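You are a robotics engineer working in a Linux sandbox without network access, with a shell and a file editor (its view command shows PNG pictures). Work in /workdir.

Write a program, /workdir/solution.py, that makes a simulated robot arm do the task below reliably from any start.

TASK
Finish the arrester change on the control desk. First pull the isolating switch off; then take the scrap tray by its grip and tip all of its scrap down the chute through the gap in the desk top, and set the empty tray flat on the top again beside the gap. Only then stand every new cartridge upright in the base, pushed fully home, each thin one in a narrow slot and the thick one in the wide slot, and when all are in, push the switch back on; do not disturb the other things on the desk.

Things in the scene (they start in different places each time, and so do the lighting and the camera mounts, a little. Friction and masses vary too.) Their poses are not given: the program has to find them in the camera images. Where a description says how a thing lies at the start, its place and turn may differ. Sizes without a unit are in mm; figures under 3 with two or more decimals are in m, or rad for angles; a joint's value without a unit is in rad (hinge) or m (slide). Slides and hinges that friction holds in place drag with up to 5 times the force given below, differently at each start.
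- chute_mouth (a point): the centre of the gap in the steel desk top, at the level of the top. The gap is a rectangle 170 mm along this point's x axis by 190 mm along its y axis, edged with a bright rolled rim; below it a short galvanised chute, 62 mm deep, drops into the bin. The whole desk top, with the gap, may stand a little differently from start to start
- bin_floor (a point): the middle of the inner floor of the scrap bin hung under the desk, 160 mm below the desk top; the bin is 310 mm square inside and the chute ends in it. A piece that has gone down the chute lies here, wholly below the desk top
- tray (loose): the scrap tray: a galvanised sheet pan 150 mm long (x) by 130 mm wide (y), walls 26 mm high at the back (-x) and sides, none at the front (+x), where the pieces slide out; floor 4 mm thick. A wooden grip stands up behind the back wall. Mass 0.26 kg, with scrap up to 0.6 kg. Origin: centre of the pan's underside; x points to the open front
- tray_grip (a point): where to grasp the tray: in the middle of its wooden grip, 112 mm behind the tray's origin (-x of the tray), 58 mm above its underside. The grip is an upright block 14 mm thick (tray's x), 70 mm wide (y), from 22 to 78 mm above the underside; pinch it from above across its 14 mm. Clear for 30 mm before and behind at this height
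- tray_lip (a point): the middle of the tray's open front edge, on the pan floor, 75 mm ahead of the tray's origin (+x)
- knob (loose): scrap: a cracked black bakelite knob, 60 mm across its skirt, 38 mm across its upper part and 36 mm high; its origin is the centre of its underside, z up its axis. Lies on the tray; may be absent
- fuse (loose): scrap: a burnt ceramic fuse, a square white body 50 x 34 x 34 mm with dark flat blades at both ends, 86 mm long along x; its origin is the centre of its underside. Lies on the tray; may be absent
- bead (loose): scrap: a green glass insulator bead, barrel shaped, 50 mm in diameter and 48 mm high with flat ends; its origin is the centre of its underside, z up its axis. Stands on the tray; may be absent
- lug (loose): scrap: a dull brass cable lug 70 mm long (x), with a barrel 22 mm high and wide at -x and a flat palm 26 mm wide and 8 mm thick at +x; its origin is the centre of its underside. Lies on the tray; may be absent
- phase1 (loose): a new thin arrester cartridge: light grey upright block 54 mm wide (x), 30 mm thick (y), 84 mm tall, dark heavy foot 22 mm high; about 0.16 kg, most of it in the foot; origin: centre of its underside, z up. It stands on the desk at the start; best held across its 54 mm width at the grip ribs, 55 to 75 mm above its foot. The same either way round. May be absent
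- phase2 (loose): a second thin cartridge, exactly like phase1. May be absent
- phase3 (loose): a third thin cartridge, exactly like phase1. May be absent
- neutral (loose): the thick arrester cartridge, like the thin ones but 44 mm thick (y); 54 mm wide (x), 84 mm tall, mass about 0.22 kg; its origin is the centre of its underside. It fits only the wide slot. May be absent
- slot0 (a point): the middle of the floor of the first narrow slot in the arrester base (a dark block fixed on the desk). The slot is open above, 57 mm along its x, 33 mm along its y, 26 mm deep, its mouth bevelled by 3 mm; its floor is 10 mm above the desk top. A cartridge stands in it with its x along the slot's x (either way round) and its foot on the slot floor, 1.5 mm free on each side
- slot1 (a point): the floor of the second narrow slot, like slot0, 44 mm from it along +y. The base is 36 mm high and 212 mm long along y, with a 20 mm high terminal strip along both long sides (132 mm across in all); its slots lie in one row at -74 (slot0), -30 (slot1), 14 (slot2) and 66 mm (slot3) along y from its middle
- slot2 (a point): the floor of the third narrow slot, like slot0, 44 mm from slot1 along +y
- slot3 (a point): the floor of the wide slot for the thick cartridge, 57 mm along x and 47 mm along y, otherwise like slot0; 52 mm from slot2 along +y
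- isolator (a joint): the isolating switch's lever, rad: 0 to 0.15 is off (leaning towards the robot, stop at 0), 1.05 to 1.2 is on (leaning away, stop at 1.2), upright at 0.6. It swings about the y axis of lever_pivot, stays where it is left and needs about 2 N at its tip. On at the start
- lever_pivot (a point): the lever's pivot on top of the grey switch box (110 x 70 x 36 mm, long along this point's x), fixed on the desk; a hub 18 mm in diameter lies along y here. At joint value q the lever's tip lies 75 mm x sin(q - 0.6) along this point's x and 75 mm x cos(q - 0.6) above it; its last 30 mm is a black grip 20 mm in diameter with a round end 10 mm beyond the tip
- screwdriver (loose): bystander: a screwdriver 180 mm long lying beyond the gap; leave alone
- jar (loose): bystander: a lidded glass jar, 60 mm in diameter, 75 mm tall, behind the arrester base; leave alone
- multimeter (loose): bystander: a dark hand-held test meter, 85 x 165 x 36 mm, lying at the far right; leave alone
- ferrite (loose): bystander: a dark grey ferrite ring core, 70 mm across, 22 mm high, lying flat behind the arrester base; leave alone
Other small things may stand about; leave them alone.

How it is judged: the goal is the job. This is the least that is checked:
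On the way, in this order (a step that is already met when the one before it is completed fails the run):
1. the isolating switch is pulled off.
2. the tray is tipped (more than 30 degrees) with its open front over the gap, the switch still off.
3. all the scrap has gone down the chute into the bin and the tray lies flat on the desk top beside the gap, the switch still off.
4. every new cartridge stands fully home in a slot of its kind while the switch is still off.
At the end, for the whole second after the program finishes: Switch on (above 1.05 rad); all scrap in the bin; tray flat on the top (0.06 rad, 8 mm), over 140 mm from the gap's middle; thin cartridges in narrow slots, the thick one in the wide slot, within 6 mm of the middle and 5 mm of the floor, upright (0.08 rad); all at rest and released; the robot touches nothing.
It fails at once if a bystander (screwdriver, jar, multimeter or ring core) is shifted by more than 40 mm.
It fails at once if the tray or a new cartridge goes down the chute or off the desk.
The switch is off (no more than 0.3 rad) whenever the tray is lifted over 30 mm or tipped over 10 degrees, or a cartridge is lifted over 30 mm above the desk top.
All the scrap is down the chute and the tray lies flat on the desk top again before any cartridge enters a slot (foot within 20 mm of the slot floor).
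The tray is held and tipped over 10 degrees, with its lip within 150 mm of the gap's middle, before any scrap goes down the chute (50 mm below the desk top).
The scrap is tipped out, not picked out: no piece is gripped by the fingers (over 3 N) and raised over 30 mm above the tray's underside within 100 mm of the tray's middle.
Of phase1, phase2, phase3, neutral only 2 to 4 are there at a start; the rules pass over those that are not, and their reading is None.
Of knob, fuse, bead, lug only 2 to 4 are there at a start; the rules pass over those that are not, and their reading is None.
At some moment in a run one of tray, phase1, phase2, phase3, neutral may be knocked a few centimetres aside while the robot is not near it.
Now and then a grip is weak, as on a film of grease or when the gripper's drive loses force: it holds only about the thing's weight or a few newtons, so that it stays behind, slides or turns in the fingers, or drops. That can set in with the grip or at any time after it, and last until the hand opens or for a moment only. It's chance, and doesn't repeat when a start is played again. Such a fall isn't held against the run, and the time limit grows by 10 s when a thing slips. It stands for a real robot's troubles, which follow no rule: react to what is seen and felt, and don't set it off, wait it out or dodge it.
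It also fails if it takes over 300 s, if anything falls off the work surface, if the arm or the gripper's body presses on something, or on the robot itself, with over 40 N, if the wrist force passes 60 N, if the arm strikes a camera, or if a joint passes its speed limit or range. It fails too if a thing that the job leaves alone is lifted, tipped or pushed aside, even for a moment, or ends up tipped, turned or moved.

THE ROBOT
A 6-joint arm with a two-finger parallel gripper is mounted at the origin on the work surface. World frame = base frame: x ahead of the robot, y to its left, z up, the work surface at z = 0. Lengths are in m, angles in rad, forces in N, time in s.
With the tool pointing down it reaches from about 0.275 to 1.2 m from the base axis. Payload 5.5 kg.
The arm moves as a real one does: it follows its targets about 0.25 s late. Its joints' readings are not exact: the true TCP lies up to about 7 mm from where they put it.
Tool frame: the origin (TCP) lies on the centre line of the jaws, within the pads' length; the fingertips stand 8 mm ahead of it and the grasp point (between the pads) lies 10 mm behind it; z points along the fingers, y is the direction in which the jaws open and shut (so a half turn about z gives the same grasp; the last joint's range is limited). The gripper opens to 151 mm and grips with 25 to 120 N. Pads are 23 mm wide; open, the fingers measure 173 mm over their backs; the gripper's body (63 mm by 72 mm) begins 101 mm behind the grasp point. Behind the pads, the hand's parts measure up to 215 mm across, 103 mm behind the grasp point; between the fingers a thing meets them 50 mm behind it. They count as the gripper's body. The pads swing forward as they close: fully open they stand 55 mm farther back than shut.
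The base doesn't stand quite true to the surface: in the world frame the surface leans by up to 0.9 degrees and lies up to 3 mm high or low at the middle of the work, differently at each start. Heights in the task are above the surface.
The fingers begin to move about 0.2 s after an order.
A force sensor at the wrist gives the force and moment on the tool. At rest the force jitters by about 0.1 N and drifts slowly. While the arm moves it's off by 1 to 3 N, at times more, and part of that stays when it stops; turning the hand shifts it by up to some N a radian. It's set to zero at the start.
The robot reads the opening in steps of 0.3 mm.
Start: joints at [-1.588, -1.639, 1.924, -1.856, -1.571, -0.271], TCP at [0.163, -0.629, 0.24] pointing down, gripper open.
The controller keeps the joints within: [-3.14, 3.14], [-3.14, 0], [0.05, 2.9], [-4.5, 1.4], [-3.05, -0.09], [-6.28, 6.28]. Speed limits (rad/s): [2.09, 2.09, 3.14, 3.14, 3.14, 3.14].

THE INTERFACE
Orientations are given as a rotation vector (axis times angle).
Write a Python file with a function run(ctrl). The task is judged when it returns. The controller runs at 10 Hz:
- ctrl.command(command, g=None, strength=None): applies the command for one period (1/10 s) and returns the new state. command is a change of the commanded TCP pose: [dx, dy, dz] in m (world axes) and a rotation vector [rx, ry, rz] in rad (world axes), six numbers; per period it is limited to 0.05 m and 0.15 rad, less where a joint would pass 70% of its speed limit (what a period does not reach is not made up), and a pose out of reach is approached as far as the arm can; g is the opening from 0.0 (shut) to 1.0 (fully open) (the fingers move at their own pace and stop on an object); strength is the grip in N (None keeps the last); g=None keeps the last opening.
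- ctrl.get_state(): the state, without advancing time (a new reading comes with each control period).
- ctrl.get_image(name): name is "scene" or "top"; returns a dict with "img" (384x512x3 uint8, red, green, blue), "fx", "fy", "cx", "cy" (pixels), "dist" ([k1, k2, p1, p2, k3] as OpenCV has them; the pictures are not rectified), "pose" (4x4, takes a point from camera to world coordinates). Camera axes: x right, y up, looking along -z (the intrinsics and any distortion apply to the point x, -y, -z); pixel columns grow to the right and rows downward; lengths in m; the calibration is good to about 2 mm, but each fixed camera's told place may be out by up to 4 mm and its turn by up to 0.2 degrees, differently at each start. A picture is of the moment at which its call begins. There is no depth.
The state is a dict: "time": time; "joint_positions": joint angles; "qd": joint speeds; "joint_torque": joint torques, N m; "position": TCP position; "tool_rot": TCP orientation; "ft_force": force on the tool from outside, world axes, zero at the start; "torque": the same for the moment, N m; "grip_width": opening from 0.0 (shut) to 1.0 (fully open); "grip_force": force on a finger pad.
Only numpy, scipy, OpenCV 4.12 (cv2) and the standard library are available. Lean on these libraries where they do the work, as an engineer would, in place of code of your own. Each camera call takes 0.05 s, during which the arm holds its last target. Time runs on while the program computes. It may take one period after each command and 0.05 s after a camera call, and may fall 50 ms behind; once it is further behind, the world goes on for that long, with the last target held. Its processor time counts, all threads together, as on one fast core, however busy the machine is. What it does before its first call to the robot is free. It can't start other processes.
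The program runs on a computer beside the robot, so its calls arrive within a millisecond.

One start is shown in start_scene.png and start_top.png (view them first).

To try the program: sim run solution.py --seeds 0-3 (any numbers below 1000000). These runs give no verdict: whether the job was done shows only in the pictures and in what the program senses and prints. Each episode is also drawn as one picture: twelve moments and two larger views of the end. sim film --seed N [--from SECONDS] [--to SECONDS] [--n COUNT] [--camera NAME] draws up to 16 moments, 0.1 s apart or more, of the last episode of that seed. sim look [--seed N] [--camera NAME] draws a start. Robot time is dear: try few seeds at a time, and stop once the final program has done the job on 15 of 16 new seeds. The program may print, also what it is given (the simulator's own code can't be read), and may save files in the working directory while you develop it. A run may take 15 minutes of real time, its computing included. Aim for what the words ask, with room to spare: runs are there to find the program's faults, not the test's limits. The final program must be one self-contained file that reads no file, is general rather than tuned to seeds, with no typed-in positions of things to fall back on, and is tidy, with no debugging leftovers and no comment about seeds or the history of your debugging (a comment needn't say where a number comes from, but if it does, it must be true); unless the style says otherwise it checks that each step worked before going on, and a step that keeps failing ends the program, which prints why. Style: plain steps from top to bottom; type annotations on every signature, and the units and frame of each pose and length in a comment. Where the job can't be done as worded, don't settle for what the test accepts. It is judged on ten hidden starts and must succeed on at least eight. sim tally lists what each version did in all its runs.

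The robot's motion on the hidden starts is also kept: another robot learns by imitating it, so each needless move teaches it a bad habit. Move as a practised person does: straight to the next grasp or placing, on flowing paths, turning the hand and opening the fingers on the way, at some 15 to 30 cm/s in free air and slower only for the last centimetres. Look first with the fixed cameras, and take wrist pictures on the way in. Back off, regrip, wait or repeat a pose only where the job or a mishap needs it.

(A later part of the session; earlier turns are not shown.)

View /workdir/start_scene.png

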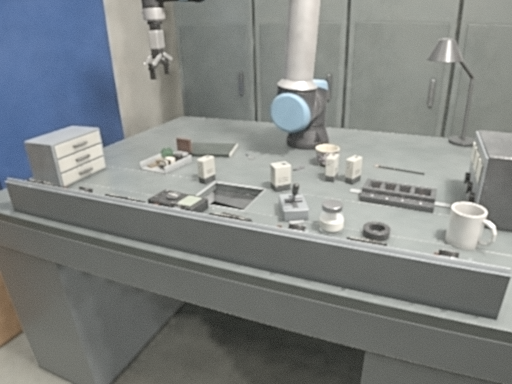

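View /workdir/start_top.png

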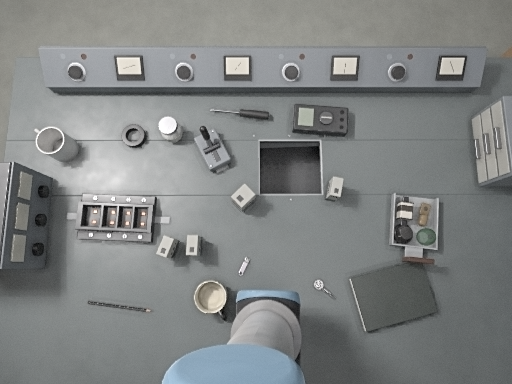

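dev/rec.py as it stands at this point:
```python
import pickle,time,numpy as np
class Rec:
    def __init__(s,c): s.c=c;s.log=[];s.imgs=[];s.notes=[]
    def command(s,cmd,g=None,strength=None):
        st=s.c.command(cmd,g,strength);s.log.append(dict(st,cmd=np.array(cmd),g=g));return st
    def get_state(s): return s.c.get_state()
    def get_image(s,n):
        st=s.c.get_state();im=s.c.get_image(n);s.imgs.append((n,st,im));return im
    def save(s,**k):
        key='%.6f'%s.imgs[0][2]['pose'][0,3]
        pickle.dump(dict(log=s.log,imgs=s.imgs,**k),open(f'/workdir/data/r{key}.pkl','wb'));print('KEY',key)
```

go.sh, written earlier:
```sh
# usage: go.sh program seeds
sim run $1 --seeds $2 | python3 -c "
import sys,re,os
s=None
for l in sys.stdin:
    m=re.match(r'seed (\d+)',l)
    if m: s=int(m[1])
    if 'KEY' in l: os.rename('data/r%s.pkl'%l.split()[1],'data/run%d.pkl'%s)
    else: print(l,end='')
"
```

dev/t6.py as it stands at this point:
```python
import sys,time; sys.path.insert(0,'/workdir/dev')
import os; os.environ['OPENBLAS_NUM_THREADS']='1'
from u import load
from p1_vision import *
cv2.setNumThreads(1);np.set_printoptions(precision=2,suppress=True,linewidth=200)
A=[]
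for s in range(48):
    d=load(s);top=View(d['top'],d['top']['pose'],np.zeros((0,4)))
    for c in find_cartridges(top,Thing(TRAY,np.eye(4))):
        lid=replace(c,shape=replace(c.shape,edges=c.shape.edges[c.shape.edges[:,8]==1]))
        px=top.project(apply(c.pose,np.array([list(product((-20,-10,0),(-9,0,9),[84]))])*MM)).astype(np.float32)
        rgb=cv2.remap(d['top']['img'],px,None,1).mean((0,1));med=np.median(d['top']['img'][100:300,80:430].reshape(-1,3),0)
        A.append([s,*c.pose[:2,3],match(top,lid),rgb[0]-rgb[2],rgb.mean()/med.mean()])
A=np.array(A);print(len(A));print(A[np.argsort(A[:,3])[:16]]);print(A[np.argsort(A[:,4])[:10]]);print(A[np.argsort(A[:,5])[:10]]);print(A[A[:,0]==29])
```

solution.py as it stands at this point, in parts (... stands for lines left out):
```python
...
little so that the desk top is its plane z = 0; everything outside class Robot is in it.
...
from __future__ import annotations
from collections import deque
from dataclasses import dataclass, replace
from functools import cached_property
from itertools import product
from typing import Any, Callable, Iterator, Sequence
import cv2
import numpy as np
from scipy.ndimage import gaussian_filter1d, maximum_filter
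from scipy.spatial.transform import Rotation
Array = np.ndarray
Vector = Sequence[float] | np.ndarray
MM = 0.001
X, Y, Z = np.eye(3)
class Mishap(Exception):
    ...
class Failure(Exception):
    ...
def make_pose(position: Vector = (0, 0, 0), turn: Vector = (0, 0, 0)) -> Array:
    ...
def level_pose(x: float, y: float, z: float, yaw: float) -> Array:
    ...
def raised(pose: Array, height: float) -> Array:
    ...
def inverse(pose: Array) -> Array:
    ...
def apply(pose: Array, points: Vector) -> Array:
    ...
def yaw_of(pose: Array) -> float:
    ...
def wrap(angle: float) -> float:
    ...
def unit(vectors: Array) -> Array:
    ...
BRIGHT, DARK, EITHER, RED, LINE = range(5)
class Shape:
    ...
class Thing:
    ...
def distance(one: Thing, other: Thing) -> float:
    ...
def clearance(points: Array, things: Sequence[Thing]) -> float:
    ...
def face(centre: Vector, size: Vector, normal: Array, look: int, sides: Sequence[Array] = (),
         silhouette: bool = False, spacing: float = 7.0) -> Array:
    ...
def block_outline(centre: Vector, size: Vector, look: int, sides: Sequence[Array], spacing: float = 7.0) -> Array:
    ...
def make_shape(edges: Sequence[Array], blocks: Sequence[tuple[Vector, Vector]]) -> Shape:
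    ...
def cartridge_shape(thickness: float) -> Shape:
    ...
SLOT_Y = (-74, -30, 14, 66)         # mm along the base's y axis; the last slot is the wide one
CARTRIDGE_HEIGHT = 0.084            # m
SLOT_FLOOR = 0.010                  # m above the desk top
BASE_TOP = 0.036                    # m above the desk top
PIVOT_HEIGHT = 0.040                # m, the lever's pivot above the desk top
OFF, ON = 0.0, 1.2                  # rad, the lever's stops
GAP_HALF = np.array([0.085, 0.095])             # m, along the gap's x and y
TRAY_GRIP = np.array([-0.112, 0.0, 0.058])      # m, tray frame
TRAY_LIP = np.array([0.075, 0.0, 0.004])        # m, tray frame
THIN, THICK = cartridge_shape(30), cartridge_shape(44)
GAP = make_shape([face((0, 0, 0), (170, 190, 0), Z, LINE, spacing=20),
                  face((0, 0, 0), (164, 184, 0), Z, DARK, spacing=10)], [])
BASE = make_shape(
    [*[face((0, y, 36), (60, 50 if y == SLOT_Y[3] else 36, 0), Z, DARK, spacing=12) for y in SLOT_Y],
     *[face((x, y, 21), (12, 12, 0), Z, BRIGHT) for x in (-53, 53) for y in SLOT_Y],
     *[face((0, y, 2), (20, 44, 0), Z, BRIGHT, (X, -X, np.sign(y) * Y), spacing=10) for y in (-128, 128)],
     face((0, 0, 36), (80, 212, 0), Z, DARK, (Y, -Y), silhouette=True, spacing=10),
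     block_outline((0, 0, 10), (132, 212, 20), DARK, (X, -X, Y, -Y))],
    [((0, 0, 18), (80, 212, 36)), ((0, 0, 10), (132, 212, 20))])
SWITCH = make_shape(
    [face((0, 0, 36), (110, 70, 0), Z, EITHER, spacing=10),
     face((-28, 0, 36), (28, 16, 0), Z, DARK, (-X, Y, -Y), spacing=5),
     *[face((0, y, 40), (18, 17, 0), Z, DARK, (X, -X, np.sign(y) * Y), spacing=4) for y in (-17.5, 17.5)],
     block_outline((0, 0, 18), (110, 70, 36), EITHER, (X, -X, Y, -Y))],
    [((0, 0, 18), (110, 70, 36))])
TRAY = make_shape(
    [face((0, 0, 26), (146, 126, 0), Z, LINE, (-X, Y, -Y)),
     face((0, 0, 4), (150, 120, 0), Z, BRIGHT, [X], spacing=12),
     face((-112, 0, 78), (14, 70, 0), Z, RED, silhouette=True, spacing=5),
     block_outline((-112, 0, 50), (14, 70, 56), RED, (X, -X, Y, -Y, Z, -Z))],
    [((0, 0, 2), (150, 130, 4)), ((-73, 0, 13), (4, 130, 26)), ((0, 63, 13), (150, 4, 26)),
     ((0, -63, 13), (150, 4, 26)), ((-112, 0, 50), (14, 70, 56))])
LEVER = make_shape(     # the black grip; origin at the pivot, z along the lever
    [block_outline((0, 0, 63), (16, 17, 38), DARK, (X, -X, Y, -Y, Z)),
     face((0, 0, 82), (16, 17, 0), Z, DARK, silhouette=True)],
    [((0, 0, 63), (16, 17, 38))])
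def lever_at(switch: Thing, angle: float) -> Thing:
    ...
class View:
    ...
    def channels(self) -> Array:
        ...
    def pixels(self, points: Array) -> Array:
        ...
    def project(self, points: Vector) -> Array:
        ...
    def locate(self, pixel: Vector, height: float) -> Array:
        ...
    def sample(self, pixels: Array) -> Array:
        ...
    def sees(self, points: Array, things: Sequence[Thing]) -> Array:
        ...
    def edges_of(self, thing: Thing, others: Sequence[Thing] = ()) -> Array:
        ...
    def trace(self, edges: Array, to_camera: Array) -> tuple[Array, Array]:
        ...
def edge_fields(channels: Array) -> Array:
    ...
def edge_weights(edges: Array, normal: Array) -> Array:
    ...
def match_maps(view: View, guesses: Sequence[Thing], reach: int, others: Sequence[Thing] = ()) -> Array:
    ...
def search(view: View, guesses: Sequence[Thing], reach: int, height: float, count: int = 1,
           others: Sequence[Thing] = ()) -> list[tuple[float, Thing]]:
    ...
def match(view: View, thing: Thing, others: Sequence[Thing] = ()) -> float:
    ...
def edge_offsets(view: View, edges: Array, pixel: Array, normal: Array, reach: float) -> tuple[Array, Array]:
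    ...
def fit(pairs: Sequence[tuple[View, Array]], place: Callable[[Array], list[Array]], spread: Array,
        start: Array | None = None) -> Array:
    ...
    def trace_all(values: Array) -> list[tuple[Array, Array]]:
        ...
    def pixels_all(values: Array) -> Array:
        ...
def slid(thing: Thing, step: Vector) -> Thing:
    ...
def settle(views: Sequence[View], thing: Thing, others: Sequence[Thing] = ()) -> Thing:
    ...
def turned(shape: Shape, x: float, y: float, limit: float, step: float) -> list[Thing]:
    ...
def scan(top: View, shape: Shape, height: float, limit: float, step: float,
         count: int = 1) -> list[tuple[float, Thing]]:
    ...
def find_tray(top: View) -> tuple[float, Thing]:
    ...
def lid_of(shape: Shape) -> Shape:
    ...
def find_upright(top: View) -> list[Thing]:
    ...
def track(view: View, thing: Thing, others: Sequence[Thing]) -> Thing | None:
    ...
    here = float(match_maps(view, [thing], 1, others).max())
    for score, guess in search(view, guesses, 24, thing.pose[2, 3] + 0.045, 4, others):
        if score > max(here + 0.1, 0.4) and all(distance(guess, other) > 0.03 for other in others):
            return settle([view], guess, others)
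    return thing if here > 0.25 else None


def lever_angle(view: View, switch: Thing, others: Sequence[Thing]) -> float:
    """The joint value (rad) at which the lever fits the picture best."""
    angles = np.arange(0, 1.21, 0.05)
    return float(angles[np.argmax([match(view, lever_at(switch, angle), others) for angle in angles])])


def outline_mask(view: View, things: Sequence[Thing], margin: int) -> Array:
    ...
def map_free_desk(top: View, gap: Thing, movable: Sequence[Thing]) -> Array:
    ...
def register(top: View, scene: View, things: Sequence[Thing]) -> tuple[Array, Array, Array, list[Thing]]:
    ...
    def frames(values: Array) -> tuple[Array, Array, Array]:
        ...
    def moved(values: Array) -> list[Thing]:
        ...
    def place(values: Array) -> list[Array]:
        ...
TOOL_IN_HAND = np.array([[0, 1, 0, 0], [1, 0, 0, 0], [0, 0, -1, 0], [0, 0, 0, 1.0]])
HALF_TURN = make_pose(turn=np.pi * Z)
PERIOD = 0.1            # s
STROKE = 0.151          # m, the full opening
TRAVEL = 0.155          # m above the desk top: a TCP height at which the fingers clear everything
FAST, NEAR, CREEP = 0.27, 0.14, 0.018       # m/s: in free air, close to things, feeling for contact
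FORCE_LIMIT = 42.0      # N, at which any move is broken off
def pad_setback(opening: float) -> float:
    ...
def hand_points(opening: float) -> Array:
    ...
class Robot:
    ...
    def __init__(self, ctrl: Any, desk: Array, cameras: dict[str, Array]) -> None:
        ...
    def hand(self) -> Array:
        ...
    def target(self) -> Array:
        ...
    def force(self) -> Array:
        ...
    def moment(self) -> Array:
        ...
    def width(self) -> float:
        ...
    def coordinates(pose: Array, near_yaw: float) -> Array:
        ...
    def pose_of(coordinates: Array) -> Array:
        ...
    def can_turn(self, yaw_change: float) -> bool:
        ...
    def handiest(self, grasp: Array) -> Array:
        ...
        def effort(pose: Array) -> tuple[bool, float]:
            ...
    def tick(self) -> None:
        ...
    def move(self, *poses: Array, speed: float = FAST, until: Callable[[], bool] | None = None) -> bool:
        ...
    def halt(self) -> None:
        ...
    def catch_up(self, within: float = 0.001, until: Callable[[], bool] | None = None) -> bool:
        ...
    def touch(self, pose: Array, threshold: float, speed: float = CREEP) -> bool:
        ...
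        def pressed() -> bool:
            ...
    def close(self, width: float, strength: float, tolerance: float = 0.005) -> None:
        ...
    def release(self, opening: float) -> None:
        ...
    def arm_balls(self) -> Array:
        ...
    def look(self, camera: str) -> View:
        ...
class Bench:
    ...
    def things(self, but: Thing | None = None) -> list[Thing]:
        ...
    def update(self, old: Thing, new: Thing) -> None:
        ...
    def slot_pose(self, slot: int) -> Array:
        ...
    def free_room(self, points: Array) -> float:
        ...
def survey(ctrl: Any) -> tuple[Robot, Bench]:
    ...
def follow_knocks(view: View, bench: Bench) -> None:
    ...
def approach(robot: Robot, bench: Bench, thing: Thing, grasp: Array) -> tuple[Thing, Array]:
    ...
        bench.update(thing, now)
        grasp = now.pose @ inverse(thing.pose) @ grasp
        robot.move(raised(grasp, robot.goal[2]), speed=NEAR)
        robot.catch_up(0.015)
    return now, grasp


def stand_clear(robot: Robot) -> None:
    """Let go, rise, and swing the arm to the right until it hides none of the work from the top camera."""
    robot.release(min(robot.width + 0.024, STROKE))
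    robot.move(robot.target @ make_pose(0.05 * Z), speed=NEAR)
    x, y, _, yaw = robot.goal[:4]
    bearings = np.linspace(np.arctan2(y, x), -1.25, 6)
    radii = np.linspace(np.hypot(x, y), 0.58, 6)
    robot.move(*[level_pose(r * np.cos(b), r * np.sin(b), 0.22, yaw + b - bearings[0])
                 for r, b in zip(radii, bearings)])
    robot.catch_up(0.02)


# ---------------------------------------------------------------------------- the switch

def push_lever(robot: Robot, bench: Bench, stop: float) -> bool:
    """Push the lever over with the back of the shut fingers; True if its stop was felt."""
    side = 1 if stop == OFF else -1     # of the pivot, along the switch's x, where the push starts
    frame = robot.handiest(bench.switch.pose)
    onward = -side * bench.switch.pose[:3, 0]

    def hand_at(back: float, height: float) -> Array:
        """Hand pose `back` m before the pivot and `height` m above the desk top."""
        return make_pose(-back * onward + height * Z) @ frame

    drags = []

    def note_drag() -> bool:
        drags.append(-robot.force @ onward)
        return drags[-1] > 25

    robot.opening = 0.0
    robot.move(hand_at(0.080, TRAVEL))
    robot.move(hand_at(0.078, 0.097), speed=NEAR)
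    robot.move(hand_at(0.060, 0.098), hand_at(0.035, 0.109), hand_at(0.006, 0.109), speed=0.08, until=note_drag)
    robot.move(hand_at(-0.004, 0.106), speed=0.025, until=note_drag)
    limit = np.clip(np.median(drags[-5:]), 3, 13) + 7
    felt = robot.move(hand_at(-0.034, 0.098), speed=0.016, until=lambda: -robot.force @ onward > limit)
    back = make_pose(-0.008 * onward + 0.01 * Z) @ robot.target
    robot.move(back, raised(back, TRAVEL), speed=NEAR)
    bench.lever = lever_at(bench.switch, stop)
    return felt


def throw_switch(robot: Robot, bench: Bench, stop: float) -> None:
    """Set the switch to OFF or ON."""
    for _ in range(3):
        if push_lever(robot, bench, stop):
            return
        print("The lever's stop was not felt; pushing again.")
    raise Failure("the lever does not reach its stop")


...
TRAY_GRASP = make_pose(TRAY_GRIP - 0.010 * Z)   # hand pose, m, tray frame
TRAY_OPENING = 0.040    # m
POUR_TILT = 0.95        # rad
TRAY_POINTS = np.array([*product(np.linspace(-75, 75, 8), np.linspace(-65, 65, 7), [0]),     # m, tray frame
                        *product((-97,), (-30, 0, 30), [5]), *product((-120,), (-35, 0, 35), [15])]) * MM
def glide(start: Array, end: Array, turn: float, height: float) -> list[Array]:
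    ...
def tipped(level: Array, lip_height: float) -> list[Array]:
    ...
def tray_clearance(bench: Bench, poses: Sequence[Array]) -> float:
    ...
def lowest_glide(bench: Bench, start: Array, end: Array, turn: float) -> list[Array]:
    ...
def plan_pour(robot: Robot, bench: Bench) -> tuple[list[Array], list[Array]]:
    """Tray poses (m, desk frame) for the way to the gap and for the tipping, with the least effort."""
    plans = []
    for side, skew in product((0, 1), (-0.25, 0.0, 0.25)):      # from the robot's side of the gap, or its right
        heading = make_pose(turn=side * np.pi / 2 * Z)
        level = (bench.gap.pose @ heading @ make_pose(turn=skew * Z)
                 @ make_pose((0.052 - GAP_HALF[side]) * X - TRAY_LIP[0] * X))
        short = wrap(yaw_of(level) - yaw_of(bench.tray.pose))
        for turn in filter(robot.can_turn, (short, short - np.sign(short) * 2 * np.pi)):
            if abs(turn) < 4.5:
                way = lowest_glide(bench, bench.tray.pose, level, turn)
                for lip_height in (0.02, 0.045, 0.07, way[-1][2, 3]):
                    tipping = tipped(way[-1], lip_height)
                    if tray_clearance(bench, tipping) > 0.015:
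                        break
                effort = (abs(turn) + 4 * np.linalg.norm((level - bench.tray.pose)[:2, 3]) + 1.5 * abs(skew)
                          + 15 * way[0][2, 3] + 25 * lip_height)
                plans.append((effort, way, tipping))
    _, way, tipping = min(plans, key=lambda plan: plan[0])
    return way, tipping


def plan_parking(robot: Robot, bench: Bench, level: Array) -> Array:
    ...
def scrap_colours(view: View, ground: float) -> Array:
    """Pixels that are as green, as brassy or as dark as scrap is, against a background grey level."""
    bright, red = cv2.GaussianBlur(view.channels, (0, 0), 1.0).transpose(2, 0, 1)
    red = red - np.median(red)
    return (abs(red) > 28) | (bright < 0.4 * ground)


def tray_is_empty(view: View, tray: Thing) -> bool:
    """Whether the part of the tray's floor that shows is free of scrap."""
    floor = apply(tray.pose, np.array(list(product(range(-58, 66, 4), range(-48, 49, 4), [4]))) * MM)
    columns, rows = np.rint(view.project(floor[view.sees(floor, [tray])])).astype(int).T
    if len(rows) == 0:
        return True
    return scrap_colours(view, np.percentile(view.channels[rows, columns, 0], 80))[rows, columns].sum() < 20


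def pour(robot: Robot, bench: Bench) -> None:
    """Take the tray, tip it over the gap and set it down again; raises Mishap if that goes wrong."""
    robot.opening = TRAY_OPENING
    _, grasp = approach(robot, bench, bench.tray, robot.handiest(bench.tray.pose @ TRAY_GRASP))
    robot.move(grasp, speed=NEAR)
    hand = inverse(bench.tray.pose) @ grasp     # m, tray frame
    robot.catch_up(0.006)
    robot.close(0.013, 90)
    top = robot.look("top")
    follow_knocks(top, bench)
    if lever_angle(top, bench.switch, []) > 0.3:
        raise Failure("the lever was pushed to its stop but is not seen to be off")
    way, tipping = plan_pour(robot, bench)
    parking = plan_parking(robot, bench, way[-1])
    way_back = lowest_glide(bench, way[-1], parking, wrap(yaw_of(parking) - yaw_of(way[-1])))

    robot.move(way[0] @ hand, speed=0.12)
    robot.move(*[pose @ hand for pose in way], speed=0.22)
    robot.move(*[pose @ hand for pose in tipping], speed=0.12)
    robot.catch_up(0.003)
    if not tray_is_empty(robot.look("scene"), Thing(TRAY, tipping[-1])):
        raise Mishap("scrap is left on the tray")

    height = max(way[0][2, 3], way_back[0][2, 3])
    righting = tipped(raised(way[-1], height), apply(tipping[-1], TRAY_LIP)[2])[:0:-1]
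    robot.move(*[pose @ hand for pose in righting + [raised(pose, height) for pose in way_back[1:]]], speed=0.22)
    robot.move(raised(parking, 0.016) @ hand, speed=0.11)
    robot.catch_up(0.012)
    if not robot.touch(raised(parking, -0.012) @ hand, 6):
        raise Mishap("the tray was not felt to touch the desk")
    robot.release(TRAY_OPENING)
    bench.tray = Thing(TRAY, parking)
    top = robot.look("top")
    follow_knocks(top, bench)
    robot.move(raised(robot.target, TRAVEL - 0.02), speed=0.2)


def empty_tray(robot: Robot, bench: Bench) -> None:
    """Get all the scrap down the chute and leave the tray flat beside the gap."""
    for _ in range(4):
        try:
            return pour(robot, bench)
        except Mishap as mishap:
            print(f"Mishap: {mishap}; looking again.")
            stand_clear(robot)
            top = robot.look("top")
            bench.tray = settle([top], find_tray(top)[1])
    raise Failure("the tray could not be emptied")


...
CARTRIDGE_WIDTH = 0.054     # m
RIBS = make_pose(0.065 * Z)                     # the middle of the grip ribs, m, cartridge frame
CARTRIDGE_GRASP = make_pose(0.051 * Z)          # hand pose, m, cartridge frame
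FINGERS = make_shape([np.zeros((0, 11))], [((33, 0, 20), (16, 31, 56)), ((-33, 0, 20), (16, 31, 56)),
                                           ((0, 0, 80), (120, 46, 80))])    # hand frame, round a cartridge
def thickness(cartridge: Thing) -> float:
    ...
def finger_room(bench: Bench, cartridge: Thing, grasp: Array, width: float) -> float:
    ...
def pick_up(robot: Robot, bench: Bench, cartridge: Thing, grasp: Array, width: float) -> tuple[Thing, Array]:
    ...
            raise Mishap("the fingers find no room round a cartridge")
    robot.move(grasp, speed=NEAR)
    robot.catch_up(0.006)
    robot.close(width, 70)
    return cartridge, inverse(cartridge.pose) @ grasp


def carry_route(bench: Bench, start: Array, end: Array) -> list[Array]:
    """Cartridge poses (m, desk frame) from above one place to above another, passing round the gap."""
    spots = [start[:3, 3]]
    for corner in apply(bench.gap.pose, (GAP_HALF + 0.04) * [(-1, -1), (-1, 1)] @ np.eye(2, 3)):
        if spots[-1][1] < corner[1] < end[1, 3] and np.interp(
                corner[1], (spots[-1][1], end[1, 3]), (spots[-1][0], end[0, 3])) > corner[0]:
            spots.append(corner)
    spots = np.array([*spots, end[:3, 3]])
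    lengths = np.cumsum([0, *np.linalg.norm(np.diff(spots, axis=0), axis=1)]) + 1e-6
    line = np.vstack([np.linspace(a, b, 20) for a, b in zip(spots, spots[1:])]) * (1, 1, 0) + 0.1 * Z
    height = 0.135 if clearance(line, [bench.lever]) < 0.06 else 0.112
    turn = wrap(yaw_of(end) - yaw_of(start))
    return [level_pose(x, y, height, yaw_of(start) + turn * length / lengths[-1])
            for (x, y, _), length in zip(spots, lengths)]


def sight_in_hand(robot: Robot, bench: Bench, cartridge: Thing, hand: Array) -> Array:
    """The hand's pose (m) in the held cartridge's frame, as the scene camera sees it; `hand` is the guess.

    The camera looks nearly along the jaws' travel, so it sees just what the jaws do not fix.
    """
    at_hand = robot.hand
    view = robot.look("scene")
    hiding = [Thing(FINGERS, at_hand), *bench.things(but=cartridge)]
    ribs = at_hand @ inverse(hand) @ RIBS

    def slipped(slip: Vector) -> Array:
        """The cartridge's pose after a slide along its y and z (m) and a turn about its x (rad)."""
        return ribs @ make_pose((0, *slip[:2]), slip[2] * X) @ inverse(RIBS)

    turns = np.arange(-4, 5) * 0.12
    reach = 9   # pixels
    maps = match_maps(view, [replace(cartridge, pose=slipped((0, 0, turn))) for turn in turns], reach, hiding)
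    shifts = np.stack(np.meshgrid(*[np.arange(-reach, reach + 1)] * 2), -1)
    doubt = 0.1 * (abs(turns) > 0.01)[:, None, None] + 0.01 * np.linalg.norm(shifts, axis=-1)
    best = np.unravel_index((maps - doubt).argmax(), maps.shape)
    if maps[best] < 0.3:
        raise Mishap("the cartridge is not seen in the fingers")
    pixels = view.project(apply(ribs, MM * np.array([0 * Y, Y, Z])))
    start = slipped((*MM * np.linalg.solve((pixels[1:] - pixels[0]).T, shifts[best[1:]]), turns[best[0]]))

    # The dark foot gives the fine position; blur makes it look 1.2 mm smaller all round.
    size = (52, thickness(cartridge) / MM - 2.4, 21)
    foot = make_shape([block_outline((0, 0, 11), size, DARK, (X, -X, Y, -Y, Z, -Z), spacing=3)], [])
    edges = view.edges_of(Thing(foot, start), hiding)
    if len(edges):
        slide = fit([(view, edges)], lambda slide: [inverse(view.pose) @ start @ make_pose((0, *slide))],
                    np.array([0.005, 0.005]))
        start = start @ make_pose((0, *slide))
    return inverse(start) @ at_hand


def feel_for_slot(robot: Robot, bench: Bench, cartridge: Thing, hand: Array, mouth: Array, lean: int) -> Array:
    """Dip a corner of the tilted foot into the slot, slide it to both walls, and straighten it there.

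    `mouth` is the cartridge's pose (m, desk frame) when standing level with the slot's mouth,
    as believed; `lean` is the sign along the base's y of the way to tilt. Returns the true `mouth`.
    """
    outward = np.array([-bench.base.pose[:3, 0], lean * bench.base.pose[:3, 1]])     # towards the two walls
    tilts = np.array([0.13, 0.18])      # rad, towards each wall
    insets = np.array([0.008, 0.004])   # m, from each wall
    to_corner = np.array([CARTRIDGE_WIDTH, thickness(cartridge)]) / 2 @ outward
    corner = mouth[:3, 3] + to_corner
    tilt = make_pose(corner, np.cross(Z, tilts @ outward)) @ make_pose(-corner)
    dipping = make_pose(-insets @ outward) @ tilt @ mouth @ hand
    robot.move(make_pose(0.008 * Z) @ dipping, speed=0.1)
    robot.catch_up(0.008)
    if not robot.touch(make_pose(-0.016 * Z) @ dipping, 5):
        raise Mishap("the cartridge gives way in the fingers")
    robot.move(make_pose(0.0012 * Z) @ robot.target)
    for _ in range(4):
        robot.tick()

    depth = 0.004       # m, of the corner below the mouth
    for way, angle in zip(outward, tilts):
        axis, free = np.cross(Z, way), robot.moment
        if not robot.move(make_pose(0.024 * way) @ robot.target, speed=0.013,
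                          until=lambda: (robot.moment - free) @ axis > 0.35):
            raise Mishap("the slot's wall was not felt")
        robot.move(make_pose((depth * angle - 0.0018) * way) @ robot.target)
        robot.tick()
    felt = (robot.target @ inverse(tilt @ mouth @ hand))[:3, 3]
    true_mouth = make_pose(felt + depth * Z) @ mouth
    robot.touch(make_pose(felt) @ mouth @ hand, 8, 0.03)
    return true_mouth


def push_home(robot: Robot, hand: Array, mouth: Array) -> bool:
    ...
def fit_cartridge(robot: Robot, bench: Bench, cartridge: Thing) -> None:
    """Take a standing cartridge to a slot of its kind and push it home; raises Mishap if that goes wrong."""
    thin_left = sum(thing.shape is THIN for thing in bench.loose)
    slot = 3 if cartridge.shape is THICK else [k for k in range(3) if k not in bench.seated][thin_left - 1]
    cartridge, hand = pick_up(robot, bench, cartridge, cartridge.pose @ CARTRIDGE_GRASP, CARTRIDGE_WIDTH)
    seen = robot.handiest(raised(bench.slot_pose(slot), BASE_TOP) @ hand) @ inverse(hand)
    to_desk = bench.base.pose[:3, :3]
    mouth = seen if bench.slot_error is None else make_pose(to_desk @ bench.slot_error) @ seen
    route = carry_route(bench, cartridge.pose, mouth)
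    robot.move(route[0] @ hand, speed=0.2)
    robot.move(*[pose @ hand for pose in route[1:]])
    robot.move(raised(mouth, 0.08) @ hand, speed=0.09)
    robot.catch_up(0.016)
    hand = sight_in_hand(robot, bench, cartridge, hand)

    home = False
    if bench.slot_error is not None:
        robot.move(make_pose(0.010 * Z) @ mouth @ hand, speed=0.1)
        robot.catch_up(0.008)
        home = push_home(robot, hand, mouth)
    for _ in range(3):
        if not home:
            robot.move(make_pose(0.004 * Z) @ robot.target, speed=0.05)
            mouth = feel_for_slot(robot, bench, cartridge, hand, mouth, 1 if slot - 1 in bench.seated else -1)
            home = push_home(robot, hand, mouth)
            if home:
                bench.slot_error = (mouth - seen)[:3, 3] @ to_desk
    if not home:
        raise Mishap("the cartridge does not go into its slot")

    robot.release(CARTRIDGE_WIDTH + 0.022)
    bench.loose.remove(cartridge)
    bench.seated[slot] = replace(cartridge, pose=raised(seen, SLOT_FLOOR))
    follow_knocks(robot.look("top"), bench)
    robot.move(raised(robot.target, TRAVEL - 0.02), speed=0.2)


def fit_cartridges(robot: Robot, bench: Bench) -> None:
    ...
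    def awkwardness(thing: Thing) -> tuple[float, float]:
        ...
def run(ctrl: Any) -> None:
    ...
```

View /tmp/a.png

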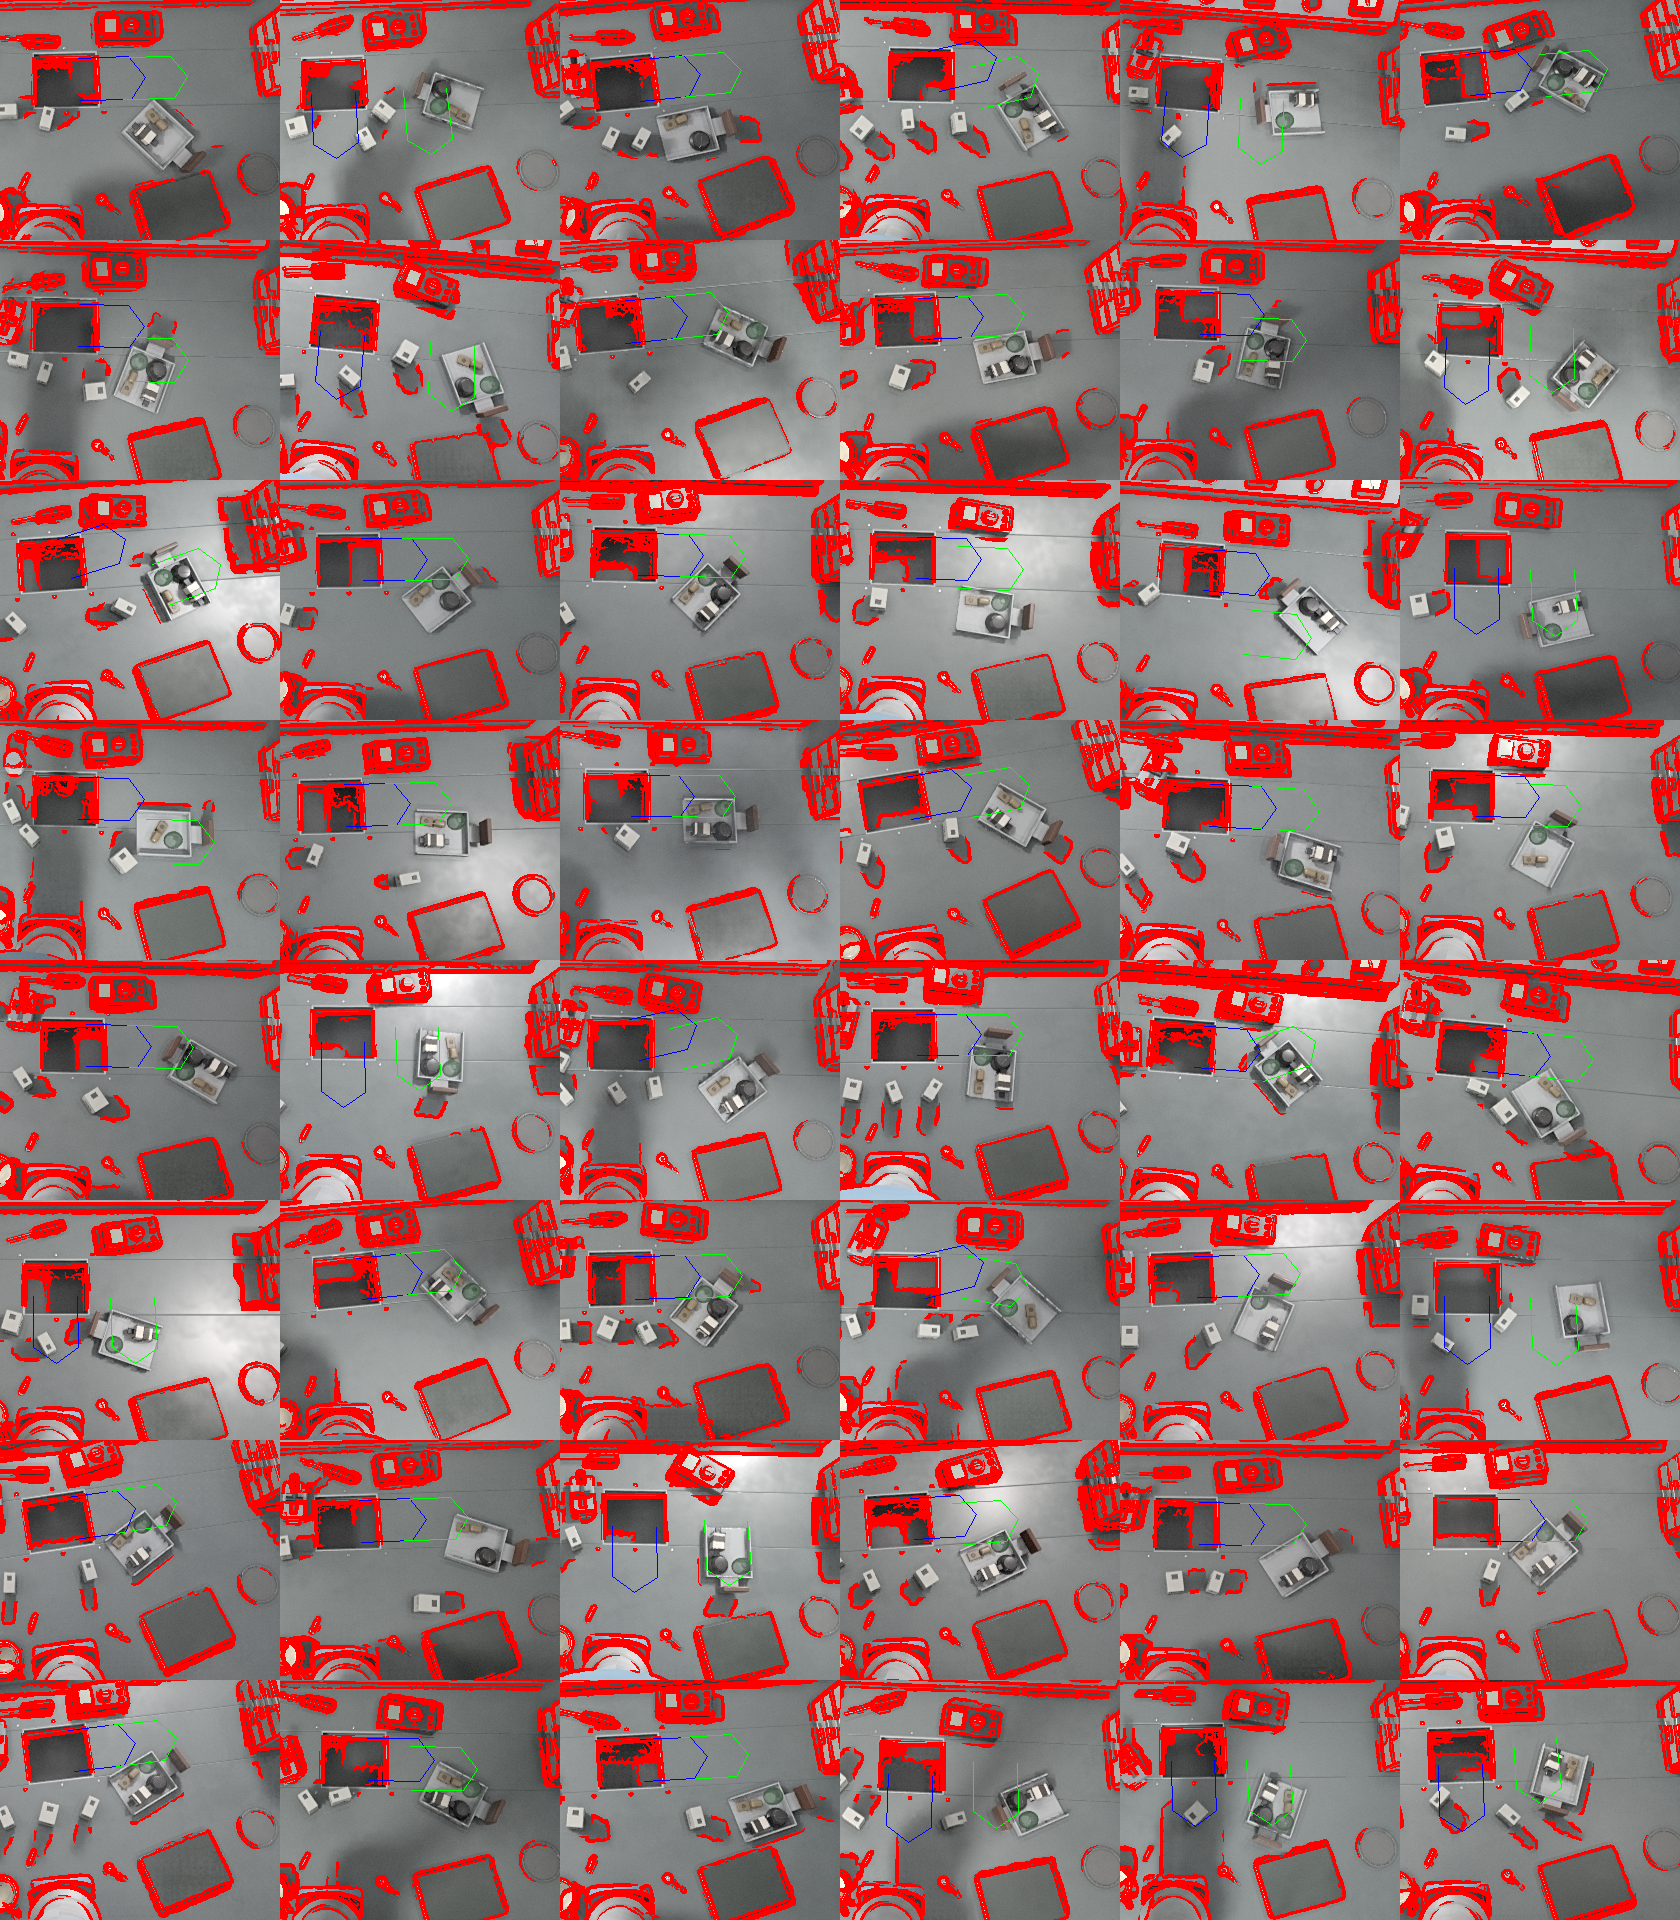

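```bash
cd /workdir; sed -i 's/+ 15 \* way\[0\]\[2, 3\]/+ 35 * way[0][2, 3]/' solution.py; cat > dev/wrap.py <<'E'
import sys,traceback; sys.path[:0]=['/workdir/dev','/workdir']
import numpy as np, solution as S
from rec import Rec
def run(ctrl,hook=None):
    c=Rec(ctrl);keep={};np.set_printoptions(precision=1,suppress=True)
    sv=S.survey
    def survey(x):
        r,b=sv(x);keep.update(r=r,b=b,poses=[t.pose for t in(b.gap,b.base,b.switch,b.tray,*b.loose)],kinds=[t.shape is S.THICK for t in b.loose]);return r,b
    S.survey=survey
    tk=S.Robot.tick
    def tick(s):
        try: tk(s)
        finally:
            if c.log: c.log[-1].update(m=s.coordinates(s.hand,s.goal[3]),tgt=s.coordinates(s.sent,s.goal[3]))
    S.Robot.tick=tick
    def trace(name,fmt=None):
        if not hasattr(S,name): return
        f=getattr(S,name)
        def g(*a,**k):
            i=len(c.log);c.notes.append((name,i,len(c.imgs)))
            if hook: hook(name,c,keep)
            o=f(*a,**k)
            if fmt: print(f'[{i}-{len(c.log)}] {name}',fmt(a,o))
            return o
        setattr(S,name,g)
    trace('push_lever',lambda a,o:o);trace('lever_angle',lambda a,o:round(o,2));trace('tray_is_empty',lambda a,o:o);trace('pour',lambda a,o:'');trace('pick_up')
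    trace('sight_in_hand',lambda a,o:(S.inverse(o)@a[3])[:3,3]*1e3);trace('feel_for_slot',lambda a,o:(o-a[4])[:3,3]*1e3);trace('push_home',lambda a,o:(o,round(1e3*((a[0].hand@S.inverse(a[1]))[2,3]-a[2][2,3]),1)))
    for n in('carry_route','plan_pour','stand_clear','take_stock','stand_up','gather_scrap'): trace(n)
    try: S.run(c)
    except Exception: print(traceback.format_exc()[-900:])
    finally:
        try: c.get_image('top');c.get_image('scene')
        except BaseException: pass
        c.save(desk=keep['r'].desk,cams=list(keep['r'].cameras.values()),poses=keep['poses'],kinds=keep['kinds'],notes=c.notes)
E
time bash dev/go.sh dev/wrap.py 1-4
```

```text
seed 1: ran (13.62 s, 1.23 s of it while the program computed)
  peaks (forces smoothed over 0.04 s; joint_speed as a share of its limit): {'wrist_N': 21.95, 'joint_speed': 0.28}
  printed:
    [0-72] push_lever True
    [108-108] lever_angle 0.3
    Stopped: the lever was pushed to its stop but is not seen to be off.
seed 2: ran (13.71 s, 1.41 s of it while the program computed)
  peaks (forces smoothed over 0.04 s; joint_speed as a share of its limit): {'wrist_N': 21.86, 'joint_speed': 0.25}
  printed:
    [0-72] push_lever True
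    [107-107] lever_angle 0.7
    Stopped: the lever was pushed to its stop but is not seen to be off.
seed 3: stopped at 57.33 s: the force at the wrist passed 60 N (57.33 s, 1.53 s of it while the program computed)
  peaks (forces smoothed over 0.04 s; joint_speed as a share of its limit): {'wrist_N': 65.06, 'joint_speed': 0.39}
  printed:
    [0-71] push_lever True
    [108-108] lever_angle 0.0
    [151-151] tray_is_empty True
    [71-194] pour 
    [261-261] sight_in_hand [-0.  -2.7 -1. ]
    [262-314] feel_for_slot [ 3.5 -0.2 -1. ]
    [314-322] push_home (np.False_, np.float64(-5.5))
    [323-381] feel_for_slot [-0.1  0.1  0.7]
    [381-395] push_home (np.True_, np.float64(-23.2))
    Mishap: the hand ran into something; looking again.
    [522-522] sight_in_hand [ 0.  -2.1 -0.3]
    Mishap: the hand ran into something; looking again.
seed 4: stopped at 43.16 s: the force at the wrist passed 60 N (43.16 s, 1.57 s of it while the program computed)
  peaks (forces smoothed over 0.04 s; joint_speed as a share of its limit): {'wrist_N': 65.86, 'joint_speed': 0.47}
  printed:
    [0-69] push_lever True
    [101-101] lever_angle 0.0
    [155-155] tray_is_empty True
    [69-199] pour 
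    [256-256] sight_in_hand [-0.   3.4  4.5]
    [257-304] feel_for_slot [ 7.1 -0.1  0.9]
    [304-320] push_home (np.True_, np.float64(-21.3))
    [381-381] sight_in_hand [ 0.  -7.3  4.6]
    Mishap: the hand ran into something; looking again.
seed 1 drawn, picture: /workdir/pics/film_57_1.png
seed 2 drawn, picture: /workdir/pics/film_57_2.png
seed 3 drawn, picture: /workdir/pics/film_57_3.png
seed 4 drawn, picture: /workdir/pics/film_57_4.png
4 run

real	1m14.731s
user	0m0.049s
sys	0m0.019s
```

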